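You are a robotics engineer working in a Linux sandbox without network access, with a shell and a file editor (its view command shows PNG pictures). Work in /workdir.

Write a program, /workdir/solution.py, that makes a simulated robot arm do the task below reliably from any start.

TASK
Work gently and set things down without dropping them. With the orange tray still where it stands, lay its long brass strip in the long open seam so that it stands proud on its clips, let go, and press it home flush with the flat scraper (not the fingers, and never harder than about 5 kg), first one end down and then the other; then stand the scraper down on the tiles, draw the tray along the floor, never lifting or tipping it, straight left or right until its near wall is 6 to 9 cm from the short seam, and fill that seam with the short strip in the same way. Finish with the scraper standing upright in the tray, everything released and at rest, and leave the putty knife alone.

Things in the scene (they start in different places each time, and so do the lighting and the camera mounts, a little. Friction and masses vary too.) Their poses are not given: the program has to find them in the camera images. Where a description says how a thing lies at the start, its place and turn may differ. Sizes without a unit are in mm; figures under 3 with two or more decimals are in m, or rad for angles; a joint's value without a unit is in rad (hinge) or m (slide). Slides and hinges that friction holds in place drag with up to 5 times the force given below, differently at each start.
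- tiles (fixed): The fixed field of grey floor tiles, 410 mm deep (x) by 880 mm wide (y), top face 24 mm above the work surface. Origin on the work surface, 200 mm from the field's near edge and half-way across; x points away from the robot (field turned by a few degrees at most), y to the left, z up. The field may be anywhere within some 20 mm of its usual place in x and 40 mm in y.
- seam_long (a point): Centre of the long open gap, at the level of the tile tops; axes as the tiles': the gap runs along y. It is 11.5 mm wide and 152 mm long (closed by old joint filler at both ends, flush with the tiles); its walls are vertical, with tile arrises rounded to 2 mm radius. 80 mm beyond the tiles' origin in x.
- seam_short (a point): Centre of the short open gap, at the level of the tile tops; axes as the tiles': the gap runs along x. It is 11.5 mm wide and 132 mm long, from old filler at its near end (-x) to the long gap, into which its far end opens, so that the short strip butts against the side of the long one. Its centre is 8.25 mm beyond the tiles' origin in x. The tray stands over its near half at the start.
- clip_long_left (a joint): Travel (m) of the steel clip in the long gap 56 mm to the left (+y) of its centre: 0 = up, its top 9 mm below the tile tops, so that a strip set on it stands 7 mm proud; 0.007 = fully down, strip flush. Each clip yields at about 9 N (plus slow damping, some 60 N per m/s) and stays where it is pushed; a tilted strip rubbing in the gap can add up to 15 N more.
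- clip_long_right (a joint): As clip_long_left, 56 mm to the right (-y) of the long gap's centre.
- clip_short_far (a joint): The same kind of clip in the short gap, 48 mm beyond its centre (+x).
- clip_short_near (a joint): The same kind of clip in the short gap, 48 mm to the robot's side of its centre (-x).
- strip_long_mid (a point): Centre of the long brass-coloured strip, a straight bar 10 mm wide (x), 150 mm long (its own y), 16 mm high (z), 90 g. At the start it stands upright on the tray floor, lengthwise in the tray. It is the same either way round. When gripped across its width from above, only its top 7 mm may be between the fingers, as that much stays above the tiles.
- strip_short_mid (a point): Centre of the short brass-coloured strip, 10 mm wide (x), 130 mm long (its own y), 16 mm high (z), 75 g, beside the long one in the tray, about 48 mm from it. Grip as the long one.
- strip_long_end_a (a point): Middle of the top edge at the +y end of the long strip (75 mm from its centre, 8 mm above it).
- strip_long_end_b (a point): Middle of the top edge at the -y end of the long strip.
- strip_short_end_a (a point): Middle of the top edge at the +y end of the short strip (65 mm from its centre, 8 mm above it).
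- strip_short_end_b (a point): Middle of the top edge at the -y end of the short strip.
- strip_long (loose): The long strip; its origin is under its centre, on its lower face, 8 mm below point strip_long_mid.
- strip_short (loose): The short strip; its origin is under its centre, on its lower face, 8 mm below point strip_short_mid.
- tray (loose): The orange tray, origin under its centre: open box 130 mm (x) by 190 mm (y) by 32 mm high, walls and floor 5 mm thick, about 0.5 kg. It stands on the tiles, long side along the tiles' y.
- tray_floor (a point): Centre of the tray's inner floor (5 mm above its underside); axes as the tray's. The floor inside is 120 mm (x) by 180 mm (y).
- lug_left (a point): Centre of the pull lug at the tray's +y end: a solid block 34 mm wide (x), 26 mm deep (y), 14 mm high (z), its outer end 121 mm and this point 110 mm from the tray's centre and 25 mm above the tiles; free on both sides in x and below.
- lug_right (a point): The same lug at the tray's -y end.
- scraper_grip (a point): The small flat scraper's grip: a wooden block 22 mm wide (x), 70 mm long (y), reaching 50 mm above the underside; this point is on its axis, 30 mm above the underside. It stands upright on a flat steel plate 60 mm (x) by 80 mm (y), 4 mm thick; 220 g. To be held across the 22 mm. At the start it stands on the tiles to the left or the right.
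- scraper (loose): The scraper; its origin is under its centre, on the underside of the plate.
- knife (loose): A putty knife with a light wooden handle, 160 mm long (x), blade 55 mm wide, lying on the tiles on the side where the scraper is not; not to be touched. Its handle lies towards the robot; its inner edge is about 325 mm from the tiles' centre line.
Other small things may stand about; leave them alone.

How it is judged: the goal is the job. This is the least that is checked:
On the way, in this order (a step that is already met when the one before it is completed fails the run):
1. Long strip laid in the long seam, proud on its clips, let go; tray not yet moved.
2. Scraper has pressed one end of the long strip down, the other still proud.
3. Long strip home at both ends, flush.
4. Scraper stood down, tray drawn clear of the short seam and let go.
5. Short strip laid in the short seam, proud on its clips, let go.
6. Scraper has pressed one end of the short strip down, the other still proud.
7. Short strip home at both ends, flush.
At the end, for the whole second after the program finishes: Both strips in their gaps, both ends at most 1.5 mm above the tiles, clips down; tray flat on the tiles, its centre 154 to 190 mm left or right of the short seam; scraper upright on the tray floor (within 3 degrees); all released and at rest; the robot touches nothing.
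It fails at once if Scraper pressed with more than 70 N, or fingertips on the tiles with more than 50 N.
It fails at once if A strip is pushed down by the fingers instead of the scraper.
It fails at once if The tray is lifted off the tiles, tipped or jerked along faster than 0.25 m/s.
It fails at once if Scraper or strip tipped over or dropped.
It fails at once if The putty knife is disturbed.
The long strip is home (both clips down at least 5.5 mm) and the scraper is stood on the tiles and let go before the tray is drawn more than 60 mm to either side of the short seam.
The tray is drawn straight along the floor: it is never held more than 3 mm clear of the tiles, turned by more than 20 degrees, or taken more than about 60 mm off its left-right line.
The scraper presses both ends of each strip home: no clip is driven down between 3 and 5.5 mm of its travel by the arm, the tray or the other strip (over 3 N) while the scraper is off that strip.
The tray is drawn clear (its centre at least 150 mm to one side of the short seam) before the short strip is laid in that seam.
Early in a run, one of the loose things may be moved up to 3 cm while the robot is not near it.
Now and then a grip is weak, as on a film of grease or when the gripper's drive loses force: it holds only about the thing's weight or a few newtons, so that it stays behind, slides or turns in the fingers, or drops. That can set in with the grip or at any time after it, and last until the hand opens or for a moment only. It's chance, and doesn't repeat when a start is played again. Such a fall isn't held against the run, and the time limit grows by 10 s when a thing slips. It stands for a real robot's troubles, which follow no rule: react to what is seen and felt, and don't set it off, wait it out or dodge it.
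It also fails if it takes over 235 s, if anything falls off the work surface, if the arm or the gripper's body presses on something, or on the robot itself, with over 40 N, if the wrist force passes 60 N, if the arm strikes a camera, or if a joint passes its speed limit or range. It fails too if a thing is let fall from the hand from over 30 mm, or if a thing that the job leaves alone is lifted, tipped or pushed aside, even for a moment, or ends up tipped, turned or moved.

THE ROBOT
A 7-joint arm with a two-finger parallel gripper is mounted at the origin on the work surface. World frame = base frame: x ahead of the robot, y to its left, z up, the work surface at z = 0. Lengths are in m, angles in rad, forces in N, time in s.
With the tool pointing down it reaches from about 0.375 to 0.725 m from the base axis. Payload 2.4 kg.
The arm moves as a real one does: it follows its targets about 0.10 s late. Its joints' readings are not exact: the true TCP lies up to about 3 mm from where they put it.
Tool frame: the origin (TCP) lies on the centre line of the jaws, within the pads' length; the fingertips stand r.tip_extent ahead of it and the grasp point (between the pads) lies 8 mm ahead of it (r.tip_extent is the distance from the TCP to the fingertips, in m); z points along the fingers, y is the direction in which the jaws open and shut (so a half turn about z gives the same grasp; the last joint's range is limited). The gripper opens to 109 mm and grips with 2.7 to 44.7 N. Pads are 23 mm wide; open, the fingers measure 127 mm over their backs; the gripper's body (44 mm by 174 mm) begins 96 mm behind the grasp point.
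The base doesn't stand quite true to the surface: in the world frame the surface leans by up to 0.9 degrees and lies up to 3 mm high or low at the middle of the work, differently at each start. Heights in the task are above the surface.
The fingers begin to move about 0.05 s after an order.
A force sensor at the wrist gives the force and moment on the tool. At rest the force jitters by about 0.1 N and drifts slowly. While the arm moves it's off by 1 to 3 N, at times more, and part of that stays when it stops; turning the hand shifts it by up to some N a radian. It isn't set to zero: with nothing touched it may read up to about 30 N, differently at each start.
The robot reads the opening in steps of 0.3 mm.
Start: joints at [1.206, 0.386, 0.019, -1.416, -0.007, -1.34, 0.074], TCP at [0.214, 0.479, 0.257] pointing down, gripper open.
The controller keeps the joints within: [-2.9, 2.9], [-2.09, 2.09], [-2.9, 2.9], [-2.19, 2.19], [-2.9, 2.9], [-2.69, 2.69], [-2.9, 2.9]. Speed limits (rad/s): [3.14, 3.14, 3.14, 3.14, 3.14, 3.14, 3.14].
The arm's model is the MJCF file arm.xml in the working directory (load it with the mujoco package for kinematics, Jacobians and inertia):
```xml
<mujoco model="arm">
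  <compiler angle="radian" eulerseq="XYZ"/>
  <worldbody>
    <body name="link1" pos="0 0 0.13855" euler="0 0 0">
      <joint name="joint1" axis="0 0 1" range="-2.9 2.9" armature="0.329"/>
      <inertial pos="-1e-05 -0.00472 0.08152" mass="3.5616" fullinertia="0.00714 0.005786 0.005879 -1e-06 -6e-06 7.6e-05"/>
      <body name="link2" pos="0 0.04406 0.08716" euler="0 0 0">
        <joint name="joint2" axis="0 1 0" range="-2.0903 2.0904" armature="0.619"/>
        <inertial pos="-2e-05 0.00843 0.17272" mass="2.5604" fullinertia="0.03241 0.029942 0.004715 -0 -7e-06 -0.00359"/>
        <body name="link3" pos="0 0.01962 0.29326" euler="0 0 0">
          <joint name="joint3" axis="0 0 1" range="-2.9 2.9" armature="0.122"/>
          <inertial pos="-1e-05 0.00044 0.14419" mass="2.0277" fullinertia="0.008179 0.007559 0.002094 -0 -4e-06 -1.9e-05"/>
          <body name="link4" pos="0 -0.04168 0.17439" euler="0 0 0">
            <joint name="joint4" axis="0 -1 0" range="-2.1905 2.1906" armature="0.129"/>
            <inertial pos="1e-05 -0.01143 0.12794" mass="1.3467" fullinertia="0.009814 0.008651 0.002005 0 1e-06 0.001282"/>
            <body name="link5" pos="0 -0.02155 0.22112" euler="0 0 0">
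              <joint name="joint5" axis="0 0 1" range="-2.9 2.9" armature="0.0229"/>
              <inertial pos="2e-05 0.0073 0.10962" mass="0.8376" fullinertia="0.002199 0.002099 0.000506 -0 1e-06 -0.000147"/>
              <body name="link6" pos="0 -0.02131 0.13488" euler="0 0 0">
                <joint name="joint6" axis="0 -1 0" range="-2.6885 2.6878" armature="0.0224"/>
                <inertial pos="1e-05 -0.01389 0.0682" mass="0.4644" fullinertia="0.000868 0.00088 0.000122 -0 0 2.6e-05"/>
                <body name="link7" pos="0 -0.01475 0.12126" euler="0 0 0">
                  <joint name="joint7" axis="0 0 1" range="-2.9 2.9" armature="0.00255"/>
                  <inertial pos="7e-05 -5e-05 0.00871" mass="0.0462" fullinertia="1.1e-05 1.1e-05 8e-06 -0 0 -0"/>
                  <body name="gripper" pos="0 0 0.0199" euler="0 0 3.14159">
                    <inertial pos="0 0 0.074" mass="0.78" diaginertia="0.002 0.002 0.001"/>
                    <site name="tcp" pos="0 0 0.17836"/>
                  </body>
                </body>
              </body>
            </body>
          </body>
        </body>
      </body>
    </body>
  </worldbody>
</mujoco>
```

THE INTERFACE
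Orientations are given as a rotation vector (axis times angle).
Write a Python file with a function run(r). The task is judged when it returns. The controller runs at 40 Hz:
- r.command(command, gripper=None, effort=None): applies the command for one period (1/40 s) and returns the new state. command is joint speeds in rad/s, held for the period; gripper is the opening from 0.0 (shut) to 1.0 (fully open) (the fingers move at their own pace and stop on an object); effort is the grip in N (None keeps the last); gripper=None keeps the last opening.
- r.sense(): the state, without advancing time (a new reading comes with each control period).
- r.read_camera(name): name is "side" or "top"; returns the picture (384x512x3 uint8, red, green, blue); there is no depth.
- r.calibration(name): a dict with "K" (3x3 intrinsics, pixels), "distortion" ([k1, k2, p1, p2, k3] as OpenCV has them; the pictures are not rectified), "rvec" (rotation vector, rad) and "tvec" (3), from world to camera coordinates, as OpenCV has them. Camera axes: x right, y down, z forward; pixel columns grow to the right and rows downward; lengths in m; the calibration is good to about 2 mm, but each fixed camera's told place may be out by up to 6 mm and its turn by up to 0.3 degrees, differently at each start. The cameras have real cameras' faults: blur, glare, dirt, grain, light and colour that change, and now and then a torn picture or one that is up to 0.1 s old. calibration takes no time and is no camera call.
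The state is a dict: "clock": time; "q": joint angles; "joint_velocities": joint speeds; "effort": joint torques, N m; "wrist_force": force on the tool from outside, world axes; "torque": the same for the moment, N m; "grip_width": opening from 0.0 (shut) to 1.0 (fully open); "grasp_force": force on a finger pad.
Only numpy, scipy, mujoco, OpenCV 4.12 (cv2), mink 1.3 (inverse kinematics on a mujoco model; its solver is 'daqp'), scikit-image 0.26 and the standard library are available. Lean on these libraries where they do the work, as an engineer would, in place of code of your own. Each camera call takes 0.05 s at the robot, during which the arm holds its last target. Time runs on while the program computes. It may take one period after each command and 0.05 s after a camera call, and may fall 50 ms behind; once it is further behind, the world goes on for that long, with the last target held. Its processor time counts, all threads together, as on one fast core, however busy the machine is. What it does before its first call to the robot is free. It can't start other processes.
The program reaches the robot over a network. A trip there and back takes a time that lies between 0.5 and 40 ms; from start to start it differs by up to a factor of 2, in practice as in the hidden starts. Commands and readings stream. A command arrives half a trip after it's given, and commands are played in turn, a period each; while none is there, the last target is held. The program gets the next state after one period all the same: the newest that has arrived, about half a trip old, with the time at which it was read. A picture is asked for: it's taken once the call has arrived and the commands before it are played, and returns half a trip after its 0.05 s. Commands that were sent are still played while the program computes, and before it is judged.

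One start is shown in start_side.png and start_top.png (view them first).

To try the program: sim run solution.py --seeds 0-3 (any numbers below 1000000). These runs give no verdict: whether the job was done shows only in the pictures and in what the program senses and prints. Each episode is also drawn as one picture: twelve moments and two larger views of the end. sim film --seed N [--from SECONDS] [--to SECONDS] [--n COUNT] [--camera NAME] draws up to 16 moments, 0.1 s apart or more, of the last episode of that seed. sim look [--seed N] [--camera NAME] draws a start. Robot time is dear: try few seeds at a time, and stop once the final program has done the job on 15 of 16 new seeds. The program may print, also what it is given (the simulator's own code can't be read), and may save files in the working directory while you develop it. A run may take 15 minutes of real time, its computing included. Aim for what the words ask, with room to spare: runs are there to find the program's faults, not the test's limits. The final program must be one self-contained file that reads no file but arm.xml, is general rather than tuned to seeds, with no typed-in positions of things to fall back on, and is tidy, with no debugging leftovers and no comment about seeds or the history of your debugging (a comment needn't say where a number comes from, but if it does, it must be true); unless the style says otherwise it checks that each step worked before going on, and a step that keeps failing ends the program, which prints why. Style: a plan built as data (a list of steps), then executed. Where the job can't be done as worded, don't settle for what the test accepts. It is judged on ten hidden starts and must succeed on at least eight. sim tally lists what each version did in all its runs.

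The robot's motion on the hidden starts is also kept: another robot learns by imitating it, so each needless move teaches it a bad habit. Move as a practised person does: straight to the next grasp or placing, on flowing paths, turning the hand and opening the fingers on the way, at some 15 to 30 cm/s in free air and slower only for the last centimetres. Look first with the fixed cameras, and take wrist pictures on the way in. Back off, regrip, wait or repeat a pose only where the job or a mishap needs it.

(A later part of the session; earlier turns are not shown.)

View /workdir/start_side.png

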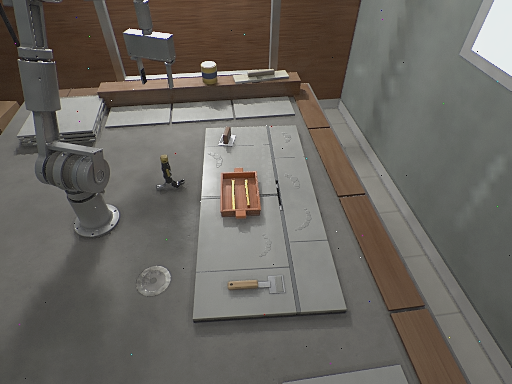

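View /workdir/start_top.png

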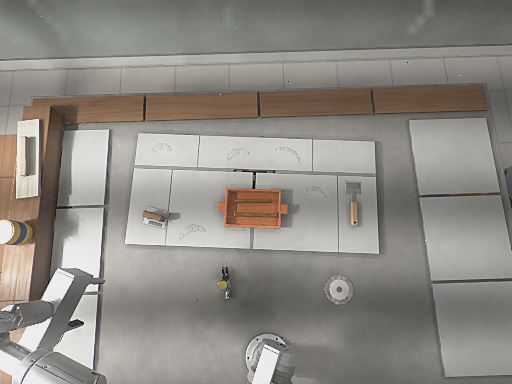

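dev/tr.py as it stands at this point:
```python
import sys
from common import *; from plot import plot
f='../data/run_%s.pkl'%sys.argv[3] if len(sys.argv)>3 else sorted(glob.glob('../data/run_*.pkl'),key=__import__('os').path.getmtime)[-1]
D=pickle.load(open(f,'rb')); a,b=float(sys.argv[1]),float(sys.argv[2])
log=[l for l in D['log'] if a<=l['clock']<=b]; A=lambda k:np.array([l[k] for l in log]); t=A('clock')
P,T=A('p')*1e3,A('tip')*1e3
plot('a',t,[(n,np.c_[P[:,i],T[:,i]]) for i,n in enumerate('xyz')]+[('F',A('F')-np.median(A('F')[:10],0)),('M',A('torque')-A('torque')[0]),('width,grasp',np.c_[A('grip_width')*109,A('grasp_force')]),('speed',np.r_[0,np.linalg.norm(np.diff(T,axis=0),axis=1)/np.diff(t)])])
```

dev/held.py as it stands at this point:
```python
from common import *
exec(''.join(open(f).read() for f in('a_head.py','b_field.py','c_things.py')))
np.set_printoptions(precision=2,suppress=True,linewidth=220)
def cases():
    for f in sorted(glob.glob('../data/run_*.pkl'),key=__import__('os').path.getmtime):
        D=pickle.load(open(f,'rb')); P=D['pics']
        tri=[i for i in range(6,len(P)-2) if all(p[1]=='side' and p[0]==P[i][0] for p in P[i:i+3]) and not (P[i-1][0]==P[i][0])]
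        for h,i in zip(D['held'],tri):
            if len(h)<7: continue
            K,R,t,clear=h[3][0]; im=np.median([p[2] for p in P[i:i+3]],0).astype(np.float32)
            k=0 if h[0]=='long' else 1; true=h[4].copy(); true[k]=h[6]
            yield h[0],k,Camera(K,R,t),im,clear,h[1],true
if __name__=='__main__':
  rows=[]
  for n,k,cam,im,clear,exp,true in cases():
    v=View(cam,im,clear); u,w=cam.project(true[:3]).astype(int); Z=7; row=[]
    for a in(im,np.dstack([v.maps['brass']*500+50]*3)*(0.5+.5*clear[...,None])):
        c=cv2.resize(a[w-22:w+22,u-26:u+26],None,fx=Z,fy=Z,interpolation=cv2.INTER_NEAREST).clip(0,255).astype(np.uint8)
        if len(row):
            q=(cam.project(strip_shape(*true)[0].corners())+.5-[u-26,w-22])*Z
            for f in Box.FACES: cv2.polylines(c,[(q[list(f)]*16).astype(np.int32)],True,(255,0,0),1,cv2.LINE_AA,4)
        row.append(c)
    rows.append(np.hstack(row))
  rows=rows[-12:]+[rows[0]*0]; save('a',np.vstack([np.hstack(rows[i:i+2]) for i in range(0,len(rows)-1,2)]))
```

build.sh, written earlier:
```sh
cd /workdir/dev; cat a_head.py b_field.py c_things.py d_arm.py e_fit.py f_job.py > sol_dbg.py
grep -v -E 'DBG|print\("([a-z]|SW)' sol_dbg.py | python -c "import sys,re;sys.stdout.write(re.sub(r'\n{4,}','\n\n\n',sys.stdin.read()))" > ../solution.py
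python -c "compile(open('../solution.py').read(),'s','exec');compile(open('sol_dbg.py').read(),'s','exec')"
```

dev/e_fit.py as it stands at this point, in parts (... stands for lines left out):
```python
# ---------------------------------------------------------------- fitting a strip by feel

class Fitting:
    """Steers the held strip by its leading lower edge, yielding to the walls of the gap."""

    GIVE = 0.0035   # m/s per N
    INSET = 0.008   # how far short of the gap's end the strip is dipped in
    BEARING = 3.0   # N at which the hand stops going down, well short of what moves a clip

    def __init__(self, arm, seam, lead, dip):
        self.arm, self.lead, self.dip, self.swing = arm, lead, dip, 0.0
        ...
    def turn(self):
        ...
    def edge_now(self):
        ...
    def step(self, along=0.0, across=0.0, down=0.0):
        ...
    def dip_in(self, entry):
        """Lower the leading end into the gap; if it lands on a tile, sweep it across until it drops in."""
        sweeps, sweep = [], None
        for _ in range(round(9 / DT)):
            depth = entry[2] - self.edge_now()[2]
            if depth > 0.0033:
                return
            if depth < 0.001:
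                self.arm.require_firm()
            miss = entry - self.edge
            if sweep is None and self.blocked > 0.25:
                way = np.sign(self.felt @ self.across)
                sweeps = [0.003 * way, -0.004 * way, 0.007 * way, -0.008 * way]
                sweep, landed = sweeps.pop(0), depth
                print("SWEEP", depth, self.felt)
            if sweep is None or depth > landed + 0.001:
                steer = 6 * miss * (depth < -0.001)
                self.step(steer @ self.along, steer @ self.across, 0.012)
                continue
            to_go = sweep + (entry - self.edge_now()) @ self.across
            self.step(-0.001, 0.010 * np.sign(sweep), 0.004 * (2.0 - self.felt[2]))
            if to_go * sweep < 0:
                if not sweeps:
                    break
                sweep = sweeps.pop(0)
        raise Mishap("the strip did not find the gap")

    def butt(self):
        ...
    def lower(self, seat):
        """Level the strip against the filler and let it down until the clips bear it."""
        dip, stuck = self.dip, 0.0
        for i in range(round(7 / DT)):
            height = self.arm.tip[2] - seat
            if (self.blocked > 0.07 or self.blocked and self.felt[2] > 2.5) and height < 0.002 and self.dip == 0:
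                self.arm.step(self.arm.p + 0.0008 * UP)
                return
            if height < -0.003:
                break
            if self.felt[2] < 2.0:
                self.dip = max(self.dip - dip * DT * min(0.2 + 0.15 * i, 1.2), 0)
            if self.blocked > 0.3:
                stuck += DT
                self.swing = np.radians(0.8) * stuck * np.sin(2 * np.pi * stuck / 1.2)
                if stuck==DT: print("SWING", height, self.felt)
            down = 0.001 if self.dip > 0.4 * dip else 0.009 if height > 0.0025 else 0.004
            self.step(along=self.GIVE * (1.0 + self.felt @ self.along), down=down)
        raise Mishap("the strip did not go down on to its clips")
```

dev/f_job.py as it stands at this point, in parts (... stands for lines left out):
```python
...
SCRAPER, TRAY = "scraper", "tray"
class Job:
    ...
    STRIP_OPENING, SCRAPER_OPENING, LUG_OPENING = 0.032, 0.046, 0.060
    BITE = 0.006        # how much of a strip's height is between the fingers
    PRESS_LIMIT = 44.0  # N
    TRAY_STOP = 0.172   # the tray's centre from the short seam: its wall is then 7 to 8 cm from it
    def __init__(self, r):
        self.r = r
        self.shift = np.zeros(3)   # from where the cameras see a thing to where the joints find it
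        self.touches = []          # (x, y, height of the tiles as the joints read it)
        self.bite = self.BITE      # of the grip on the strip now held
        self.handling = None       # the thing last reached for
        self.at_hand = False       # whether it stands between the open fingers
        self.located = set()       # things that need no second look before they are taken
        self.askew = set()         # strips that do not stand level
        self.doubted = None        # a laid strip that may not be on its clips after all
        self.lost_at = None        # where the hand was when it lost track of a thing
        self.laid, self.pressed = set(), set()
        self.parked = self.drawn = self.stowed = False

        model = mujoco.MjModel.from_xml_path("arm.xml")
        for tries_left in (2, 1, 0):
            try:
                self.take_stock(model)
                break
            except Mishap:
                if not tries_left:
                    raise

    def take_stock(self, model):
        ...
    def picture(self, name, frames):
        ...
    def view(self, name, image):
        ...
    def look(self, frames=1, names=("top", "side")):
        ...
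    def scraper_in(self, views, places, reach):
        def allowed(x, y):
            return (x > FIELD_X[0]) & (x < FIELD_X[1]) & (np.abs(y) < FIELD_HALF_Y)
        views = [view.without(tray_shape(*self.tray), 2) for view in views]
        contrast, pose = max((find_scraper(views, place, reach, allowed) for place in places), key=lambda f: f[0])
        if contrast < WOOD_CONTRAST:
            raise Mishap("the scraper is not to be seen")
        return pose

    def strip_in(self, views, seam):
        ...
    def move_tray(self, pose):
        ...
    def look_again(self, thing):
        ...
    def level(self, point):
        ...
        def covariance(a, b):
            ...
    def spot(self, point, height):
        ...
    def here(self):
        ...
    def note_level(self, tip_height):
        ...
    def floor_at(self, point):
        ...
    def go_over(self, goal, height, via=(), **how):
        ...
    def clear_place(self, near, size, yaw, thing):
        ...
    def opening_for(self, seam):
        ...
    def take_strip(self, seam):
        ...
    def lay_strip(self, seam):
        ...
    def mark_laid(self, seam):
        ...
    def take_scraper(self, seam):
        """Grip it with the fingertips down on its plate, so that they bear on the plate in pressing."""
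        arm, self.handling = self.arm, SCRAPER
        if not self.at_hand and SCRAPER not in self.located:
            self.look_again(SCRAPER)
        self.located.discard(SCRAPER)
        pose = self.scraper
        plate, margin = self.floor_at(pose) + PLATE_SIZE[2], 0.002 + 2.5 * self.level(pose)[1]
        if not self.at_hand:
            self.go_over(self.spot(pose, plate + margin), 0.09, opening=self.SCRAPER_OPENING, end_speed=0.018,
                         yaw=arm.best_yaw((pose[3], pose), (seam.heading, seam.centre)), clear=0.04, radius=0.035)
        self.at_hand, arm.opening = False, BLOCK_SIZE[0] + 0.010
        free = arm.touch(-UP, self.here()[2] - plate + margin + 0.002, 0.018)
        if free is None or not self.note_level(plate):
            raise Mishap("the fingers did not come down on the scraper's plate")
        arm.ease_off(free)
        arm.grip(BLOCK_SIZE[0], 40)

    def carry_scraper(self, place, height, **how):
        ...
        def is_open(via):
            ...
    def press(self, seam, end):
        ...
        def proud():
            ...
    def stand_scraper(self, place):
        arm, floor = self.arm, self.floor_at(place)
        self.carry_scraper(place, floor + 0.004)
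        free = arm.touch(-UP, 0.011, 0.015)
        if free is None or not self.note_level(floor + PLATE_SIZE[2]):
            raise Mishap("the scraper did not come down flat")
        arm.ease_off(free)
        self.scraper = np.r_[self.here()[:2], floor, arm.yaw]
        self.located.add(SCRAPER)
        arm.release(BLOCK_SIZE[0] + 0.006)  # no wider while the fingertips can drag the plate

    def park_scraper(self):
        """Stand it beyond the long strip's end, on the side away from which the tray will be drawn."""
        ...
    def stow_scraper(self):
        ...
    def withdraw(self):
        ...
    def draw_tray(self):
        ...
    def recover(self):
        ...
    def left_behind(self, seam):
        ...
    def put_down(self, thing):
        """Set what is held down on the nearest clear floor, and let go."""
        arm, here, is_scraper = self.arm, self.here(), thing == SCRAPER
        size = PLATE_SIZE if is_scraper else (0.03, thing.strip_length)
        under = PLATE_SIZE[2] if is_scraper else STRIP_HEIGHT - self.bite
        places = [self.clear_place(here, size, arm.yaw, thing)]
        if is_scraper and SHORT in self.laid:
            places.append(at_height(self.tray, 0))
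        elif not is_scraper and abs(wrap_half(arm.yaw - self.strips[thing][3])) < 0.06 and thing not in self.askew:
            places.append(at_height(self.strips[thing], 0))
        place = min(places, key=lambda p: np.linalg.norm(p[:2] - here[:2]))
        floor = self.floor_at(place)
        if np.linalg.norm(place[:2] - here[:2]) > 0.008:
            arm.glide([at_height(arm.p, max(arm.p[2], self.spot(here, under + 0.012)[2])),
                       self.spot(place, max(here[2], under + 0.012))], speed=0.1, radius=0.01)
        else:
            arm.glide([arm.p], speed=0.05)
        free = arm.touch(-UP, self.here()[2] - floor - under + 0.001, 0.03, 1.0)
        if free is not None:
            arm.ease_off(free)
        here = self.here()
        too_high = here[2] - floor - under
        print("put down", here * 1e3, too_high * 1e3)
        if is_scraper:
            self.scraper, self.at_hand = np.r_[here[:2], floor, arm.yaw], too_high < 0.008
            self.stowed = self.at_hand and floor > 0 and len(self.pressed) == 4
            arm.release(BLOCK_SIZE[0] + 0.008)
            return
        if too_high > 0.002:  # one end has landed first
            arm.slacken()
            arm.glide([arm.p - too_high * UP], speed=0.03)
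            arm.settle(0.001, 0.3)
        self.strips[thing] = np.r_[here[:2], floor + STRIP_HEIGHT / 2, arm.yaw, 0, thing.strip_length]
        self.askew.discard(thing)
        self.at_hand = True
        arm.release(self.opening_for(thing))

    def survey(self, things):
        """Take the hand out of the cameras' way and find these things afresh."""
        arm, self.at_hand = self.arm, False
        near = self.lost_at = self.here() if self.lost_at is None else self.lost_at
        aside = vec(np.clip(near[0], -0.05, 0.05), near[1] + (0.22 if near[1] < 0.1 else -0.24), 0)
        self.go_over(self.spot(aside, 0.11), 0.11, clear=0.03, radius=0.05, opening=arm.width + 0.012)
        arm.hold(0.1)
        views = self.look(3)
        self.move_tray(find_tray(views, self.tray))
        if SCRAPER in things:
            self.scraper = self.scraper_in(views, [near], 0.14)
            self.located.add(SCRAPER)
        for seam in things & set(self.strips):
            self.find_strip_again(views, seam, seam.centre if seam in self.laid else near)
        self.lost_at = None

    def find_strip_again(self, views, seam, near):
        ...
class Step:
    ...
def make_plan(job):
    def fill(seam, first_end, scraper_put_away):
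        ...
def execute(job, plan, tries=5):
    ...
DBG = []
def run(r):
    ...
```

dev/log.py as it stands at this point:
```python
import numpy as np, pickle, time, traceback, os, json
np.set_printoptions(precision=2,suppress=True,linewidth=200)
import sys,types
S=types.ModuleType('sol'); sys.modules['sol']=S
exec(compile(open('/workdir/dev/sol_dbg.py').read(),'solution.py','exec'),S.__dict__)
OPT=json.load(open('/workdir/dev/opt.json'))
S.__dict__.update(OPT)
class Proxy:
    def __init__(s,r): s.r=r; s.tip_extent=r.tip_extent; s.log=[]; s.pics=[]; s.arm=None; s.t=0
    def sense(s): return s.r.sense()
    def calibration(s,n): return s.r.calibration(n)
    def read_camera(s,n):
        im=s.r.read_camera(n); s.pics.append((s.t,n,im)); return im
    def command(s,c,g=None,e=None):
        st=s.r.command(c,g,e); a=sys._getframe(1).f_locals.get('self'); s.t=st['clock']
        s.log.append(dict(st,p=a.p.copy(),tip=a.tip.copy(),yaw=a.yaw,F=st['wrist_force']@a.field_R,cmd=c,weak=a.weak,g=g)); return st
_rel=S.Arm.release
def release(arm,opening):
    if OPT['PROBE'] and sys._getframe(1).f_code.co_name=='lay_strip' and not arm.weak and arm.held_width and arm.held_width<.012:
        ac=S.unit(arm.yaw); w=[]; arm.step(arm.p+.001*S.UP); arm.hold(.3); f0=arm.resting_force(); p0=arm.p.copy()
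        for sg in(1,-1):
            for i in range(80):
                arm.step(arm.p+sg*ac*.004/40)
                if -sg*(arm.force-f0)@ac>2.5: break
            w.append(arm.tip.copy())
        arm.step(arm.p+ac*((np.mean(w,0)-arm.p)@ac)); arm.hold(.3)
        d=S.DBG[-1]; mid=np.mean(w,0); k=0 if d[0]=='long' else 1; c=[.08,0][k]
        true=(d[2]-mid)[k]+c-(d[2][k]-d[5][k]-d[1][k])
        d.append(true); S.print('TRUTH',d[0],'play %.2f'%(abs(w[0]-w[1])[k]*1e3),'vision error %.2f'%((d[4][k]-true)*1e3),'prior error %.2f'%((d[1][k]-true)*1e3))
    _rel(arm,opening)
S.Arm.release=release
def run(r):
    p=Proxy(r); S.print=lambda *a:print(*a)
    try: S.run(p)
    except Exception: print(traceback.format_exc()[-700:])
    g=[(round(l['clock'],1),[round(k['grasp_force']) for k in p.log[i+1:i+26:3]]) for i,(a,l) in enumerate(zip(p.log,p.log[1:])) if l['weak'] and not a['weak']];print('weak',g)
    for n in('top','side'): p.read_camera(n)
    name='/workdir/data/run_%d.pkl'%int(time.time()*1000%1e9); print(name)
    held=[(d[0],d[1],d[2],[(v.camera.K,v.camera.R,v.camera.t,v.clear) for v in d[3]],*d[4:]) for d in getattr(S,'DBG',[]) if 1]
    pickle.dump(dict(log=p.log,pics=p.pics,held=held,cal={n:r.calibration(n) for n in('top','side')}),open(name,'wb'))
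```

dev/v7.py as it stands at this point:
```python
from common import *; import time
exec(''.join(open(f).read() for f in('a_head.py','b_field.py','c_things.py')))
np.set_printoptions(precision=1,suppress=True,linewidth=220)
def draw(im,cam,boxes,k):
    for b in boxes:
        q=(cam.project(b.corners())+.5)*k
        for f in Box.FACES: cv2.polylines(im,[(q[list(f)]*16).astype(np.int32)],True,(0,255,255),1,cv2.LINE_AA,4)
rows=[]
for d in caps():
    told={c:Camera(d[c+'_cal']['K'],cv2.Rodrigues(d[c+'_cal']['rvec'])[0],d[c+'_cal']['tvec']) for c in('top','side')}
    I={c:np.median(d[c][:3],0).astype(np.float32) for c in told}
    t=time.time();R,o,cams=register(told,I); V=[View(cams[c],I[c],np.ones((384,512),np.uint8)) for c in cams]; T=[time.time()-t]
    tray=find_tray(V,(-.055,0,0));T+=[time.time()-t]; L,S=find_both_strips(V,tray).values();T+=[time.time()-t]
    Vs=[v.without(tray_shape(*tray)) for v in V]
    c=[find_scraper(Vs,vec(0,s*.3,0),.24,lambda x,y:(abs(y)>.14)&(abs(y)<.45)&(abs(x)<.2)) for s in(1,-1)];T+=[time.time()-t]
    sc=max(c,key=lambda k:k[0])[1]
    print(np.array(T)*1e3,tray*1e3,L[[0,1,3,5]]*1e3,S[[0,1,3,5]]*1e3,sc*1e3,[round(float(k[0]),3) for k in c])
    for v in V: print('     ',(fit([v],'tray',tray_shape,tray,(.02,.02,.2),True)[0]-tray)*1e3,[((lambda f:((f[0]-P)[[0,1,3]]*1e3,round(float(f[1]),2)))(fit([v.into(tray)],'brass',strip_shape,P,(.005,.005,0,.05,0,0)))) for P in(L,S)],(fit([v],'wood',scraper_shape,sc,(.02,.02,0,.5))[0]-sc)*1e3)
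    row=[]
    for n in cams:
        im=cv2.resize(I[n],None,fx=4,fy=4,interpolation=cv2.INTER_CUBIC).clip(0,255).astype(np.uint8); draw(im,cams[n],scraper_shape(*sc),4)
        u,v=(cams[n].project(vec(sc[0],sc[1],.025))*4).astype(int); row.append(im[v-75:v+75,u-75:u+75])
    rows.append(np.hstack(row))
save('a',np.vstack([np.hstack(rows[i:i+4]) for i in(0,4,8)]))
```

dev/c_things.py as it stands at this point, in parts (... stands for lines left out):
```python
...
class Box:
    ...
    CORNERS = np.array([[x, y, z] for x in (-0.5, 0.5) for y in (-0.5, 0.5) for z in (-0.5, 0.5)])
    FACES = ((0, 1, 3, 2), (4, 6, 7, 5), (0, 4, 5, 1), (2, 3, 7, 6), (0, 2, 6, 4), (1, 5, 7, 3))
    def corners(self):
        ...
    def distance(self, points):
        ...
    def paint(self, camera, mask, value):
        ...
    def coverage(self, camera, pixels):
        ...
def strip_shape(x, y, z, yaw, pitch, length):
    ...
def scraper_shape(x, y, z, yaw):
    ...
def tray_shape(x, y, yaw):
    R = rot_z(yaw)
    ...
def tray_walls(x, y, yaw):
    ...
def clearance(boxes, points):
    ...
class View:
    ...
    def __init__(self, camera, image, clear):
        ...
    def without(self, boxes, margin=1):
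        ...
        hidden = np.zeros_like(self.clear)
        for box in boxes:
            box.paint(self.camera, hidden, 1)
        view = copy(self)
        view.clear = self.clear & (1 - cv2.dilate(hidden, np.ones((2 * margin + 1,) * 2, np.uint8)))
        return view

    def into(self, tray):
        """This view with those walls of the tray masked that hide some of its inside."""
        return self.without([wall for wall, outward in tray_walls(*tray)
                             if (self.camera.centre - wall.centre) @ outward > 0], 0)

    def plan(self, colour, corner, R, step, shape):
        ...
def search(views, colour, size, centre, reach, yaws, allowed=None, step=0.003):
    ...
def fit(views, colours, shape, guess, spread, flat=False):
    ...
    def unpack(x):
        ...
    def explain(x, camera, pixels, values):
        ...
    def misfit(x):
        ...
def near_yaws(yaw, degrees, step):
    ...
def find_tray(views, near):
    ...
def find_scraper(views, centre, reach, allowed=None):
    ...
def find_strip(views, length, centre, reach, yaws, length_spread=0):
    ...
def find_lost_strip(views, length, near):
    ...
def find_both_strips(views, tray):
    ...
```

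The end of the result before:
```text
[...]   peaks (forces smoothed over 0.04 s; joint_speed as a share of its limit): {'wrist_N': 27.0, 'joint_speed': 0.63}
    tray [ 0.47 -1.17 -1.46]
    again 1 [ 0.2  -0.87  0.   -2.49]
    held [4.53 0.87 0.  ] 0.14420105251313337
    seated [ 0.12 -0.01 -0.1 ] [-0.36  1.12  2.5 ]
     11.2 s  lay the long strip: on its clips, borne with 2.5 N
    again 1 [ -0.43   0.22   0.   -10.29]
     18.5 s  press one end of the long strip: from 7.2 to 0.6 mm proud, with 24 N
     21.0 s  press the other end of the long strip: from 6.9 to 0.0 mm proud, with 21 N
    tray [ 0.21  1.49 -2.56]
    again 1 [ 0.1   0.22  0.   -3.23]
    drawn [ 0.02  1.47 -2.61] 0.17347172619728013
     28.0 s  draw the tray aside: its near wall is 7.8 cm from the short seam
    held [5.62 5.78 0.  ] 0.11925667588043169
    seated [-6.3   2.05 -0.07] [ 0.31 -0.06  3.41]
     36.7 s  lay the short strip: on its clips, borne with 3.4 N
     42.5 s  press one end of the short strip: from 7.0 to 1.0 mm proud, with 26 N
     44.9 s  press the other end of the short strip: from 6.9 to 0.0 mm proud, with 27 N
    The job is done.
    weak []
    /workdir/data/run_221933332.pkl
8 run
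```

```bash
cd /workdir/dev; python tr.py 7.8 10.3 221858146; cd ..; sim film --seed 13 --from 8.5 --to 10.5 --n 8
```

View /workdir/pics/a.png

```text
picture: /workdir/pics/part_3_13.png
```

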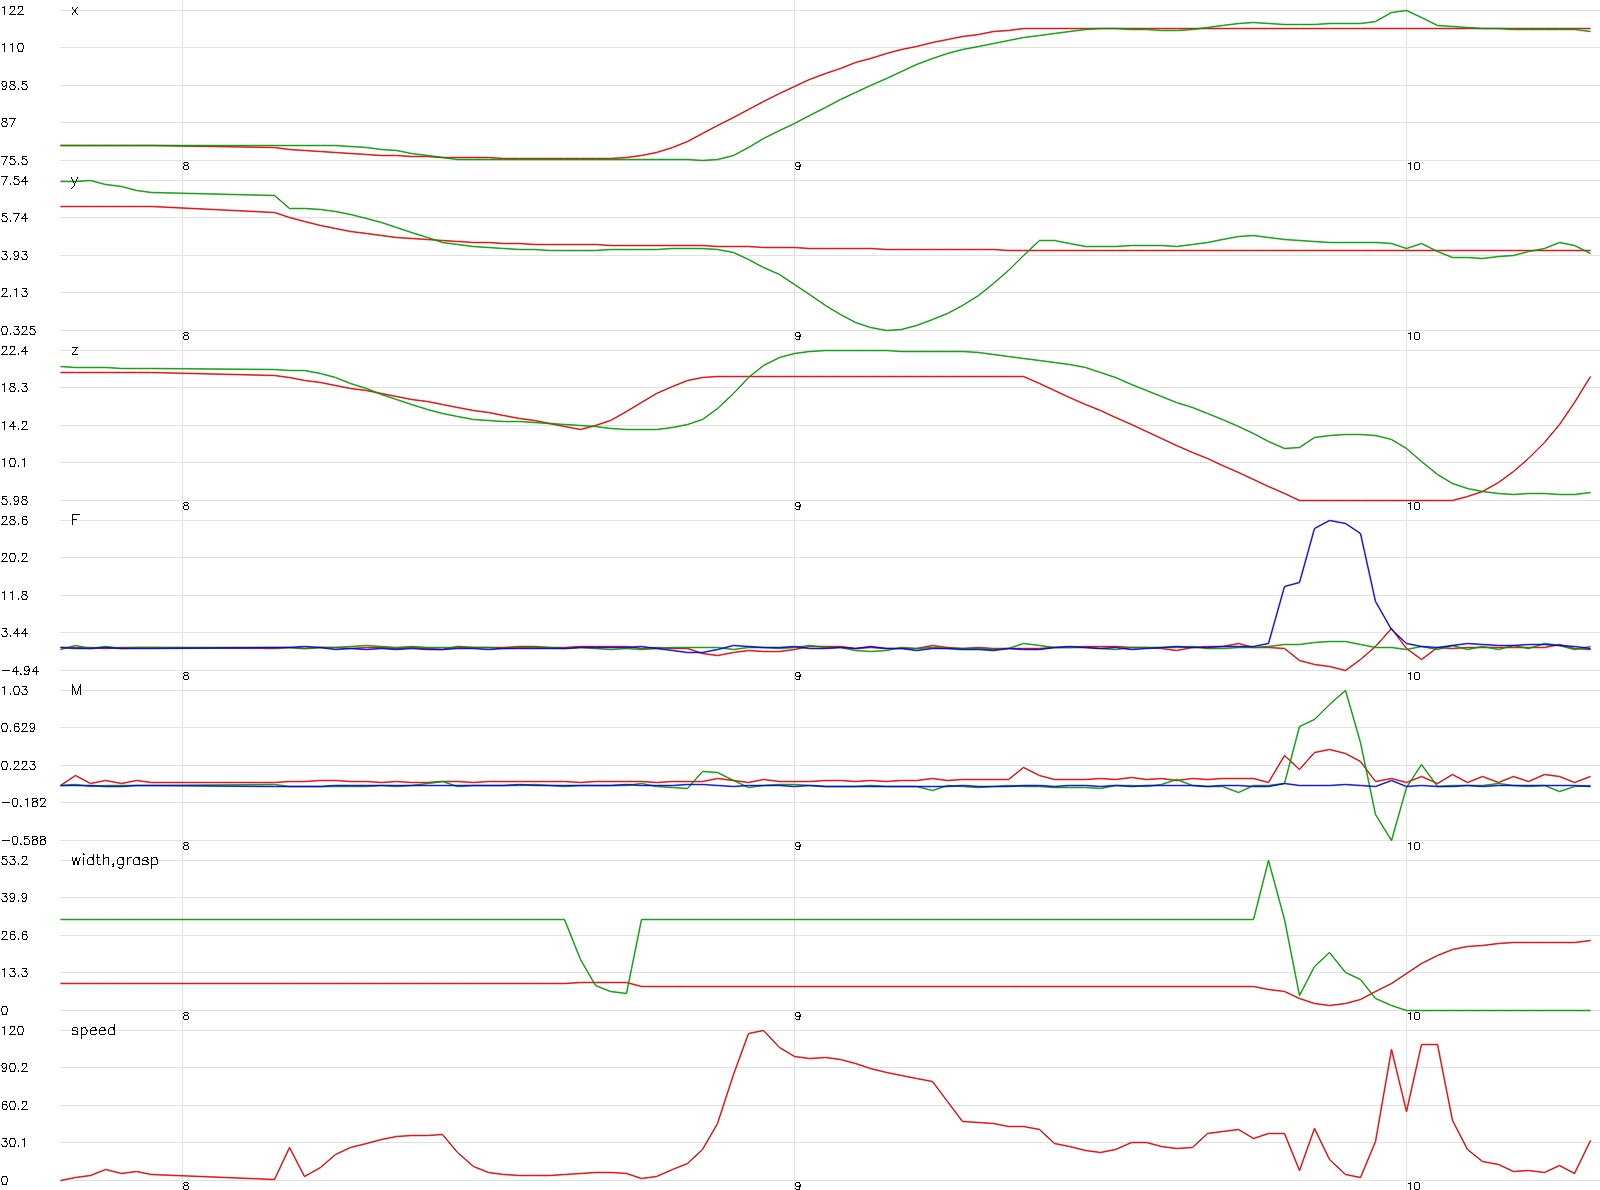

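```bash
cd /workdir/dev; python - <<'E'
def sub(s,a,b):
    assert s.count(a)==1,(s.count(a),a)
    return s.replace(a,b)
s=open('e_fit.py').read()
s=sub(s,'''"""Steers the held strip by its leading lower edge, yielding to the walls of the gap."""''','''"""Steers the held strip by its leading lower edge, yielding to the walls of the gap.
    If the grip goes weak it carries on downwards, as the gap keeps a strip upright."""''')
s=sub(s,'''            if depth < 0.001:
                self.arm.require_firm()
''','')
s=sub(s,"            if depth > 0.0033:","            if depth > 0.0033 or self.arm.weak and self.blocked:")
s=sub(s,'''            if height < -0.003:
                break
''','''            if self.arm.weak and (self.blocked > 0.3 or height < -0.0005):
                return
            if height < -0.003:
                break
''')
open('e_fit.py','w').write(s)
s=open('f_job.py').read()
s=sub(s,'''            arm.glide([at_height(arm.p, max(arm.p[2], self.spot(here, under + 0.012)[2])),
                       self.spot(place, max(here[2], under + 0.012))], speed=0.1, radius=0.01)''','''            goal = self.spot(place, max(here[2], under + 0.018))
            arm.glide([at_height(arm.p, max(arm.p[2], goal[2])), goal], speed=0.1, radius=0.008)''')
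s=sub(s,"- floor - under + 0.001, 0.03, 1.0)","- floor - under + 0.001, 0.02, 1.0)")
open('f_job.py','w').write(s)
s=open('log.py').read()
s=sub(s,"        st=s.r.command(c,g,e);","""        f=sys._getframe(1); arm=f.f_locals.get('self'); names=[]
        while f: names.append(f.f_code.co_name); f=f.f_back
        for inj in s.inj:
            if inj[0] in names and arm.held_width and len(inj)==3:
                inj[1]-=.025
                if inj[1]<=0: inj.append(s.t); print('INJECT',inj)
            if len(inj)==4:
                if inj[2]=='weak':
                    if g>0: inj.append(0)
                    else: e=2.7
                elif s.t-inj[3]<inj[2]: g=(arm.held_width or .01)/.109+.02
        st=s.r.command(c,g,e);""")
s=sub(s,"s.t=0\n","s.t=0; s.inj=OPT.get('INJ',[])\n")
open('log.py','w').write(s)
E
sh build.sh; cd ..; t(){ echo "{\"PROBE\":false,\"INJ\":$2}" > dev/opt.json; sim run dev/log.py --seeds $1 | grep -v -E '^    (tray|again|held|seated|drawn)|drawn, pic|printed|take the.*ok'; }
t 20 '[["dip_in",0.4,0.1],["press",3.4,"weak"],["draw_tray",0.7,"weak"],["stow_scraper",1.2,"weak"]]'
t 21 '[["lay_strip",0.85,0.3],["press",1.2,0.4],["draw_tray",0.8,0.3],["park_scraper",0.5,0.2]]'
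t 22 '[["butt",0.2,"weak"],["press",2.6,"weak"],["stow_scraper",1.1,0.3]]'
```

```text
seed 20: ran (82.17 s, 0.7 s of it while the program computed)
  peaks (forces smoothed over 0.04 s; joint_speed as a share of its limit): {'wrist_N': 23.86, 'joint_speed': 0.45}
    INJECT ['dip_in', -4.85722573273506e-17, 0.1, 8.5833]
      8.9 s  could not lay the long strip: it slipped out of the fingers
    lost strip [ 78.73   5.78   6.94 -24.69 -22.3  150.  ] 0.09978981953973144
    top 11.420140158960532
     15.4 s  recover from trying to lay the long strip: ok
     16.8 s  could not take the long strip: the grip went weak
     16.8 s  could not recover from trying to take the long strip: it slipped out of the fingers
    lost strip [ 78.49   4.04   7.59 -31.11 -14.81 150.  ] 0.1046873706117199
    top 11.265986898775807
     25.2 s  could not take the long strip: it lay askew and has to be stood on the tiles first
    put down [120.52   4.06  10.16] -0.06366380628392183
     34.3 s  lay the long strip: on its clips, borne with 2.0 N
     41.2 s  press one end of the long strip: from 6.7 to 0.4 mm proud, with 26 N
    INJECT ['press', -0.024999999999992195, 'weak', 41.3667]
     41.5 s  could not press the other end of the long strip: the grip went weak
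    put down [  78.47 -126.29   13.14] 9.136723609379889
     45.3 s  recover from trying to press the other end of the long strip: ok
     51.1 s  press the other end of the long strip: from 7.0 to -0.1 mm proud, with 21 N
     52.7 s  stand the scraper on the tiles: ok
    INJECT ['draw_tray', -3.8163916471489756e-16, 'weak', 56.525]
     57.0 s  could not draw the tray aside: the tray has not come far enough
     57.0 s  recover from trying to draw the tray aside: ok
     59.0 s  draw the tray aside: its near wall is 8.1 cm from the short seam
     68.0 s  lay the short strip: on its clips, borne with 2.9 N
     73.8 s  press one end of the short strip: from 7.0 to 1.1 mm proud, with 24 N
     76.3 s  press the other end of the short strip: from 6.9 to 0.0 mm proud, with 25 N
    INJECT ['stow_scraper', -0.024999999999999967, 'weak', 77.4917]
     77.7 s  could not stand the scraper in the tray: the grip went weak
    put down [ -56.26 -171.74    9.01] 0.011511102299434188
     79.5 s  recover from trying to stand the scraper in the tray: ok
     80.7 s  withdraw: ok
    The job is done.
    weak [(8.7, [0, 0, 0, 0, 0, 0, 0, 0, 0]), (16.6, [9, 6, 1, 0, 0, 0, 0, 0, 0]), (41.4, [3, 3, 3, 3, 3, 3, 3, 3, 3]), (56.6, [3, 3, 30, 0, 0, 0, 0, 0, 0]), (77.5, [3, 3, 3, 3, 3, 3, 3, 3, 3])]
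    /workdir/data/run_222045825.pkl
1 run
seed 21: ran (15.03 s, 0.45 s of it while the program computed)
  peaks (forces smoothed over 0.04 s; joint_speed as a share of its limit): {'wrist_N': 16.49, 'joint_speed': 0.3}
    INJECT ['lay_strip', -4.926614671774132e-16, 0.3, 7.2917]
      7.5 s  could not lay the long strip: the grip went weak
      7.7 s  could not recover from trying to lay the long strip: it slipped out of the fingers
    lost strip [ -18.46   14.53    8.16 -101.36  -20.52  150.  ] 0.20669547701374957
    top 14.92767272445557
    Stopped: the long strip has fallen on its side, and this hand cannot stand it up.
    weak [(7.4, [0, 0, 0, 0, 0, 0, 0, 0, 0])]
    /workdir/data/run_222059942.pkl
1 run
seed 22: ran (60.28 s, 0.75 s of it while the program computed)
  peaks (forces smoothed over 0.04 s; joint_speed as a share of its limit): {'wrist_N': 22.97, 'joint_speed': 0.45}
    INJECT ['butt', -0.024999999999999967, 'weak', 9.7333]
     11.9 s  could not lay the long strip: the grip went weak in the gap, so the strip must be looked at
    lost strip [ 77.9   -0.08   2.14 -38.9  -82.22 150.  ] 0.12433671681812847
    top 6.798750221912779
     18.1 s  recover from trying to lay the long strip: ok
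    INJECT ['press', -0.02499999999999486, 'weak', 24.5167]
    The grip went weak in pressing; taking a fresh one.
     25.6 s  press one end of the long strip: from 6.7 to 0.1 mm proud, with 25 N
     28.2 s  press the other end of the long strip: from 7.1 to -0.1 mm proud, with 19 N
     29.8 s  stand the scraper on the tiles: ok
     35.3 s  draw the tray aside: its near wall is 7.7 cm from the short seam
     44.3 s  lay the short strip: on its clips, borne with 3.6 N
     50.1 s  press one end of the short strip: from 7.0 to 1.0 mm proud, with 24 N
     52.6 s  press the other end of the short strip: from 7.0 to 0.1 mm proud, with 23 N
    INJECT ['stow_scraper', -1.5959455978986625e-16, 0.3, 53.6667]
     53.9 s  could not stand the scraper in the tray: the grip went weak
    put down [ -56.37 -169.34   45.17] 36.16643602906366
     56.2 s  could not recover from trying to stand the scraper in the tray: the scraper is not to be seen
     56.7 s  could not recover from trying to stand the scraper in the tray: the scraper is not to be seen
     57.3 s  could not recover from trying to stand the scraper in the tray: the scraper is not to be seen
     57.8 s  could not recover from trying to stand the scraper in the tray: the scraper is not to be seen
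     58.4 s  could not recover from trying to stand the scraper in the tray: the scraper is not to be seen
    Stopped: could not recover from trying to stand the scraper in the tray in 5 tries: the scraper is not to be seen.
    weak [(9.8, [3, 3, 3, 3, 3, 3, 3, 3, 3]), (24.6, [11, 10, 11, 11, 11, 10, 11, 11, 9]), (53.8, [0, 1, 0, 0, 40, 40, 40, 35, 0])]
    /workdir/data/run_222112440.pkl
1 run
```

```bash
cd /workdir/dev; cat > v11.py <<'E'
from held import *
import os
rows=[]
for f in ['../data/run_222112440.pkl']+sorted(glob.glob('../data/run_2219*.pkl'))[:2]+sorted(glob.glob('../data/run_2217*.pkl'))[:3]:
    D=pickle.load(open(f,'rb')); P=D['pics']; told={c:Camera(D['cal'][c]['K'],cv2.Rodrigues(D['cal'][c]['rvec'])[0],D['cal'][c]['tvec']) for c in('top','side')}
    I={c:np.median([p[2] for p in P[:6] if p[1]==c],0).astype(np.float32) for c in told}; R,o,cams=register(told,I); row=[]
    for im in (I['top'],P[-2][2].astype(np.float32),P[-1][2].astype(np.float32)):
        c='side' if len(row)==4 else 'top'; v=View(cams[c],im,None); g=grid(np.arange(.1,-.2,-.0018),np.arange(.42,-.42,-.0018),.03)[:,:] if not row else grid(np.arange(.1,-.2,-.0018),np.arange(.28,-.28,-.0018),.03)
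        row+=[cams[c].sample(im,g),np.dstack([cams[c].sample(v.maps['orange'],g)*900+20]*3)]
    rows.append(np.hstack(row))
save('a',np.vstack(rows))
E
python v11.py
```

View /workdir/pics/a.png

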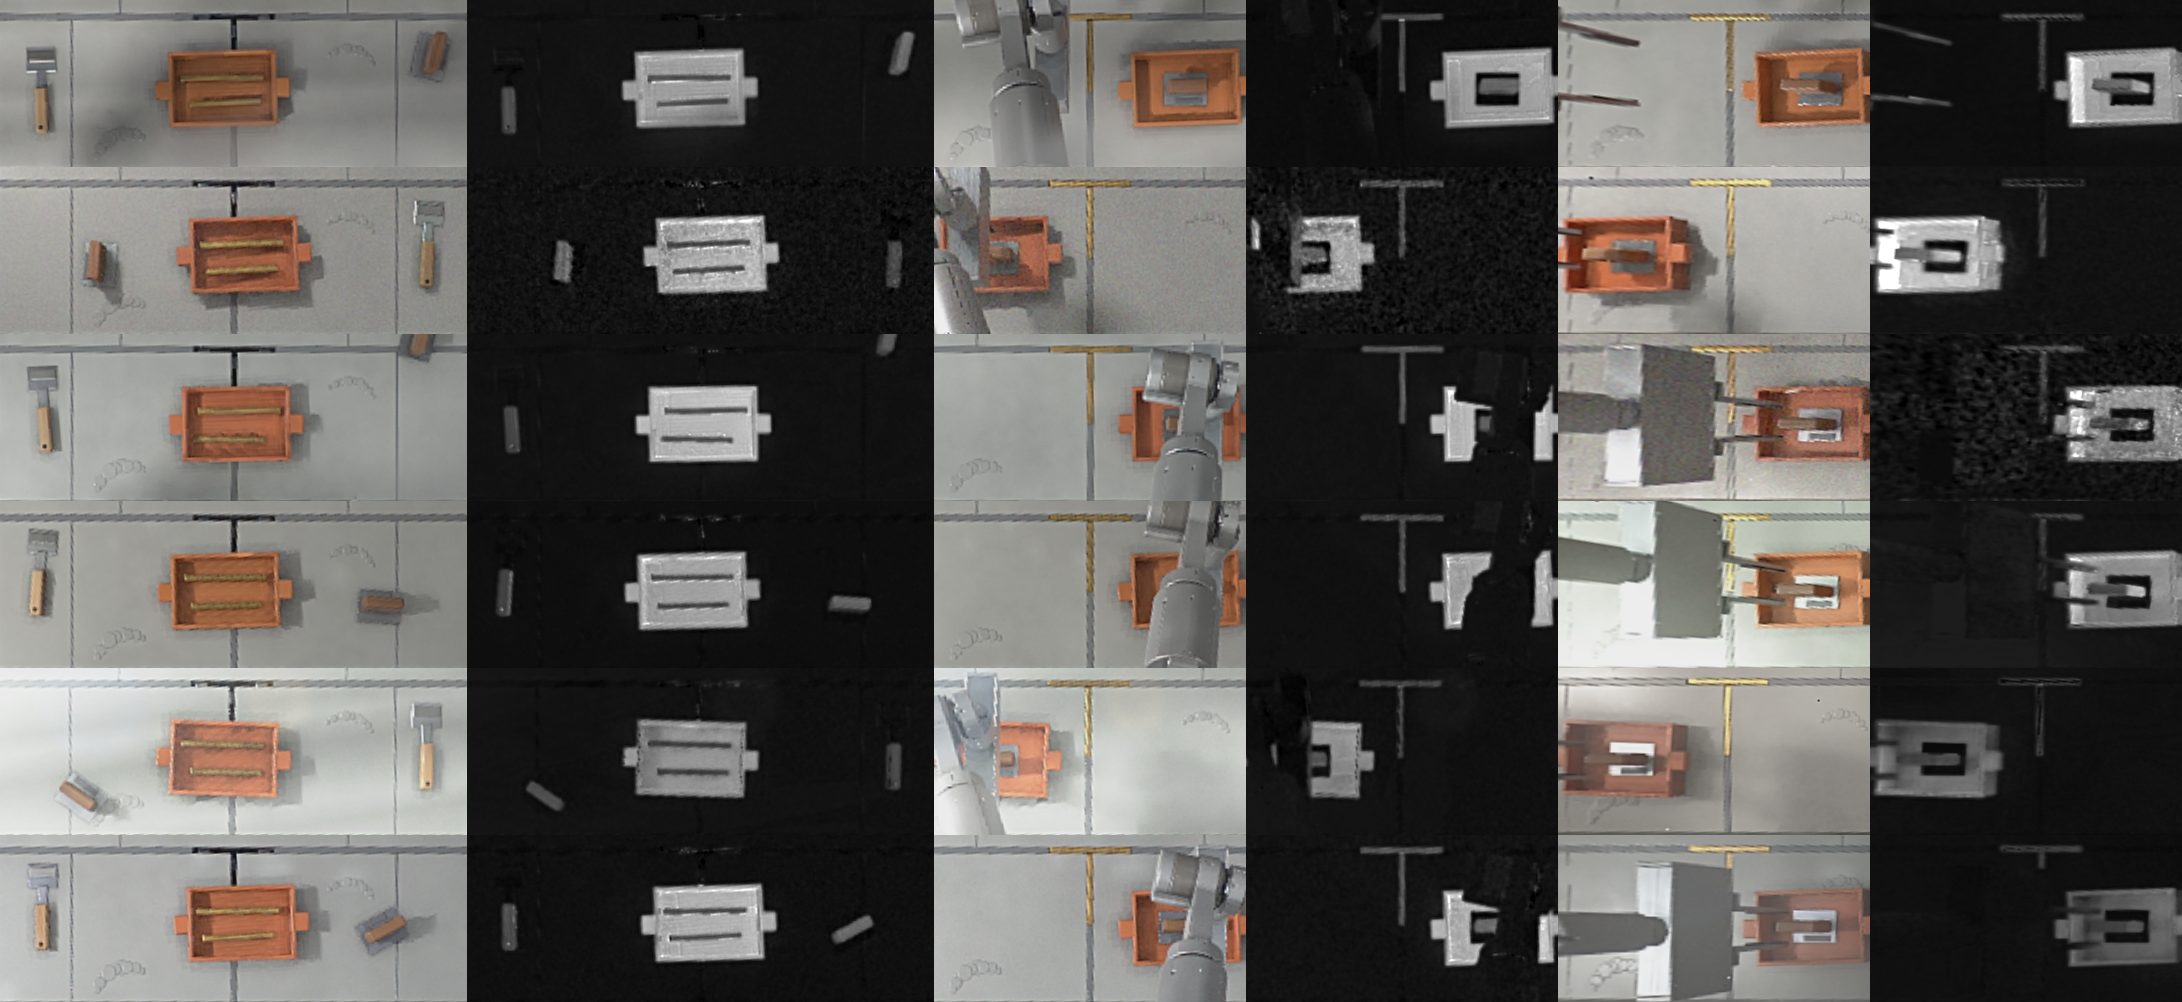

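```bash
cd /workdir/dev; python - <<'E'
def sub(s,a,b):
    assert s.count(a)==1,(s.count(a),a)
    return s.replace(a,b)
s=open('c_things.py').read()
s=sub(s,'''    def into(self''','''    def without_tray(self, tray):
        """This view with the tray masked by its colour, so that what stands in it stays clear."""
        outline = np.zeros_like(self.clear)
        for box in tray_shape(*tray):
            box.paint(self.camera, outline, 1)
        if not (outline & self.clear).any():
            return self
        orange = cv2.blur(self.maps["orange"], (3, 3))
        full = np.percentile(orange[(outline & self.clear) > 0], 60)
        rim = cv2.morphologyEx(outline, cv2.MORPH_GRADIENT, np.ones((5, 5), np.uint8)) & (orange > 0.1 * full)
        view = copy(self)
        view.clear = self.clear & (1 - (rim | cv2.dilate(outline & (orange > 0.8 * full), None)))
        return view

    def into(self''')
open('c_things.py','w').write(s)
s=open('f_job.py').read()
s=sub(s,"[view.without(tray_shape(*self.tray), 2) for view in views]\n        contrast, pose = max","[view.without_tray(self.tray) if self.drawn else view.without(tray_shape(*self.tray), 2)\n                 for view in views]\n        contrast, pose = max")
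s=sub(s,"# strips that do not stand level","# things that may not stand level")
s=sub(s,'''        if free is None or not self.note_level(plate):
            raise Mishap("the fingers did not come down on the scraper's plate")
        arm.ease_off(free)
        arm.grip(BLOCK_SIZE[0], 40)
''','''        flat = free is not None and self.note_level(plate)
        if not (flat or SCRAPER in self.askew and self.here()[2] < plate + 0.03):
            raise Mishap("the fingers did not come down on the scraper's plate")
        if free is not None:
            arm.ease_off(free)
        arm.grip(BLOCK_SIZE[0], 40)
        self.askew.discard(SCRAPER)
        if not flat:
            arm.glide([arm.p + 0.035 * UP], speed=0.08)
            raise Mishap("it was leaning on something and has to be stood flat first")
''')
s=sub(s,"        plate, margin = self.floor_at(pose) + PLATE_SIZE[2], 0.002 + 2.5 * self.level(pose)[1]\n","        plate = self.floor_at(pose) + PLATE_SIZE[2]\n        margin = 0.03 if SCRAPER in self.askew else 0.002 + 2.5 * self.level(pose)[1]\n")
s=sub(s,"self.here()[2] - plate + margin + 0.002, 0.018)","self.here()[2] - plate + 0.003 + 3 * self.level(pose)[1], 0.018)")
s=sub(s,'''            self.located.add(SCRAPER)
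        for seam''','''            self.located.add(SCRAPER)
            beside = tray_shape(*self.tray) + [strip_shape(*pose)[0] for pose in self.strips.values()]
            if clearance(beside, self.scraper) < 0.055:
                self.askew.add(SCRAPER)
        for seam''')
a=s.index("        if is_scraper:\n            self.scraper, self.at_hand"); b=s.index("    def survey")
s=s[:a]+'''        if too_high > 0.002:  # it has slid down in the fingers, or one end has landed first
            arm.slacken()
            arm.touch(-UP, too_high - 0.0005, 0.02, 12)
        if is_scraper:
            self.scraper, self.at_hand = np.r_[here[:2], floor, arm.yaw], too_high < 0.008
            self.stowed = self.at_hand and floor > 0 and len(self.pressed) == 4
            arm.release(BLOCK_SIZE[0] + 0.008)
        else:
            self.strips[thing] = np.r_[here[:2], floor + STRIP_HEIGHT / 2, arm.yaw, 0, thing.strip_length]
            self.askew.discard(thing)
            self.at_hand = True
            arm.release(self.opening_for(thing))

'''+s[b:]
s=sub(s,"            arm.touch(-UP, too_high - 0.0005, 0.02, 12)\n","            arm.touch(-UP, too_high - 0.002, 0.02, 12)\n")
open('f_job.py','w').write(s)
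s=open('log.py').read()
s=sub(s,"def run(r):","""_ts=S.Job.take_stock
def ts(job,m):
    _ts(job,m); F=OPT.get('FAKE')
    if F:
        job.strips[S.LONG][:2]+=F[0]; job.scraper[:2]+=F[1]; job.scraper[3]+=.2; job.move_tray(job.tray+F[2])
S.Job.take_stock=ts
def run(r):""")
open('log.py','w').write(s)
E
sh build.sh; cd ..; t(){ echo "{\"PROBE\":false,\"INJ\":$2,\"FAKE\":$3}" > dev/opt.json; sim run dev/log.py --seeds $1 | grep -v -E '^    (drawn)|drawn, pic|printed|take the.*ok'; }
t 22 '[["stow_scraper",0.85,0.5]]' '[[0.012,-0.02],[0.02,-0.02],[0,0,0]]'
t 23 '[["press",1.0,0.6],["draw_tray",0.8,0.3],["stow_scraper",1.15,0.3]]' '[[0,0],[-0.028,0.0],[0.018,0.022,0.03]]'
```

```text
seed 22: ran (58.73 s, 0.43 s of it while the program computed)
  peaks (forces smoothed over 0.04 s; joint_speed as a share of its limit): {'wrist_N': 22.93, 'joint_speed': 0.45}
    tray [-0.52  0.79  1.79]
    again 1 [-13.02  18.81   0.    -9.32]
    tray [-0.5   0.73  1.14]
    again 3 [-13.07  18.85   0.    -9.86]
    held [-2.07  1.99  0.  ] 0.0856643957172494
    seated [-0.77 -1.98 -0.2 ] [-0.6  -0.04  1.88]
     12.2 s  lay the long strip: on its clips, borne with 1.9 N
    again 1 [ -19.98   20.02    0.   -201.94]
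    again 3 [ -20.05   19.97    0.   -201.78]
     19.7 s  press one end of the long strip: from 7.0 to 0.4 mm proud, with 25 N
     22.2 s  press the other end of the long strip: from 6.9 to -0.2 mm proud, with 18 N
     23.9 s  stand the scraper on the tiles: ok
    tray [ 0.12  0.27 -1.92]
    again 1 [-0.29  0.01  0.    0.  ]
     29.4 s  draw the tray aside: its near wall is 7.6 cm from the short seam
    held [-0.63 -1.6   0.  ] 0.11690971246963754
    seated [-0.53 -0.28 -0.12] [ 0.41 -0.08  3.54]
     38.4 s  lay the short strip: on its clips, borne with 3.5 N
     44.2 s  press one end of the short strip: from 7.0 to 1.1 mm proud, with 24 N
     46.7 s  press the other end of the short strip: from 7.0 to 0.0 mm proud, with 25 N
    INJECT ['stow_scraper', -4.926614671774132e-16, 0.5, 47.4833]
     47.7 s  could not stand the scraper in the tray: the grip went weak
     48.1 s  could not recover from trying to stand the scraper in the tray: it slipped out of the fingers
     50.1 s  recover from trying to stand the scraper in the tray: ok
     56.1 s  stand the scraper in the tray: ok
     57.2 s  withdraw: ok
    The job is done.
    weak [(47.6, [0, 0, 0, 0, 0, 0, 0, 11, 4])]
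    /workdir/data/run_222218874.pkl
1 run
seed 23: ran (84.43 s, 0.63 s of it while the program computed)
  peaks (forces smoothed over 0.04 s; joint_speed as a share of its limit): {'wrist_N': 31.13, 'joint_speed': 0.59}
    tray [-18.98 -22.99  -7.16]
    tray [-18.99 -22.99  -7.63]
    again 3 [  0.42   0.08   0.   -16.41]
    held [-0.62  1.3   0.  ] 0.07507011815934667
    seated [-0.45 -0.4   0.25] [-1.21  0.97  2.65]
     11.6 s  lay the long strip: on its clips, borne with 2.6 N
    again 1 [  27.81    0.08    0.   -209.78]
    again 3 [  27.88    0.02    0.   -208.78]
    INJECT ['press', -6.036837696399289e-16, 0.6, 16.3833]
     16.6 s  could not press one end of the long strip: the grip went weak
    put down [  83.68 -122.91   25.9 ] 21.89747298930744
     21.0 s  recover from trying to press one end of the long strip: ok
     25.5 s  could not press one end of the long strip: the grip went weak
    put down [  86.02 -123.72    9.06] 5.0582434119085855
     27.5 s  recover from trying to press one end of the long strip: ok
     30.2 s  press one end of the long strip: from 7.2 to 0.4 mm proud, with 21 N
     32.9 s  press the other end of the long strip: from 7.0 to -0.1 mm proud, with 20 N
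     34.5 s  stand the scraper on the tiles: ok
    tray [ 0.28 -1.4  -2.39]
    again 1 [0.01 0.38 0.   0.52]
    INJECT ['draw_tray', -3.8163916471489756e-16, 0.3, 38.3667]
     39.0 s  could not draw the tray aside: the tray has not come far enough
     41.4 s  recover from trying to draw the tray aside: ok
    tray [ 0.21 -0.2  -1.49]
    again 1 [-0.14  1.16  0.    4.65]
     45.8 s  draw the tray aside: its near wall is 7.7 cm from the short seam
     48.2 s  could not lay the short strip: the grip went weak
     48.3 s  could not recover from trying to lay the short strip: it slipped out of the fingers
    lost strip [ -85.55 -173.97   13.36  -36.96   -8.01  130.  ] 0.2286836094877046
    top 20.96596782344764
     54.5 s  recover from trying to lay the short strip: ok
    held [1.45 0.11 0.  ] 0.11162587557277673
    seated [-1.52  1.54 -0.04] [-0.02  0.47  2.83]
     61.9 s  lay the short strip: on its clips, borne with 2.8 N
     67.7 s  press one end of the short strip: from 7.0 to 1.1 mm proud, with 23 N
     70.2 s  press the other end of the short strip: from 7.0 to -0.1 mm proud, with 25 N
    INJECT ['stow_scraper', -1.5959455978986625e-16, 0.3, 71.3083]
     71.5 s  could not stand the scraper in the tray: the grip went weak
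    put down [ -53.19 -173.43   40.44] 31.437859689294232
     75.8 s  recover from trying to stand the scraper in the tray: ok
     81.8 s  stand the scraper in the tray: ok
     82.9 s  withdraw: ok
    The job is done.
    weak [(16.5, [0, 0, 2, 1, 0, 0, 0, 0, 40]), (25.4, [12, 10, 10, 10, 10, 10, 10, 10, 5]), (38.5, [0, 0, 0, 0, 0, 0, 0, 0, 0]), (48.1, [8, 4, 4, 0, 0, 0, 0, 0, 0]), (71.4, [0, 0, 0, 0, 0, 40, 40, 40, 5])]
    /workdir/data/run_222304145.pkl
1 run
```

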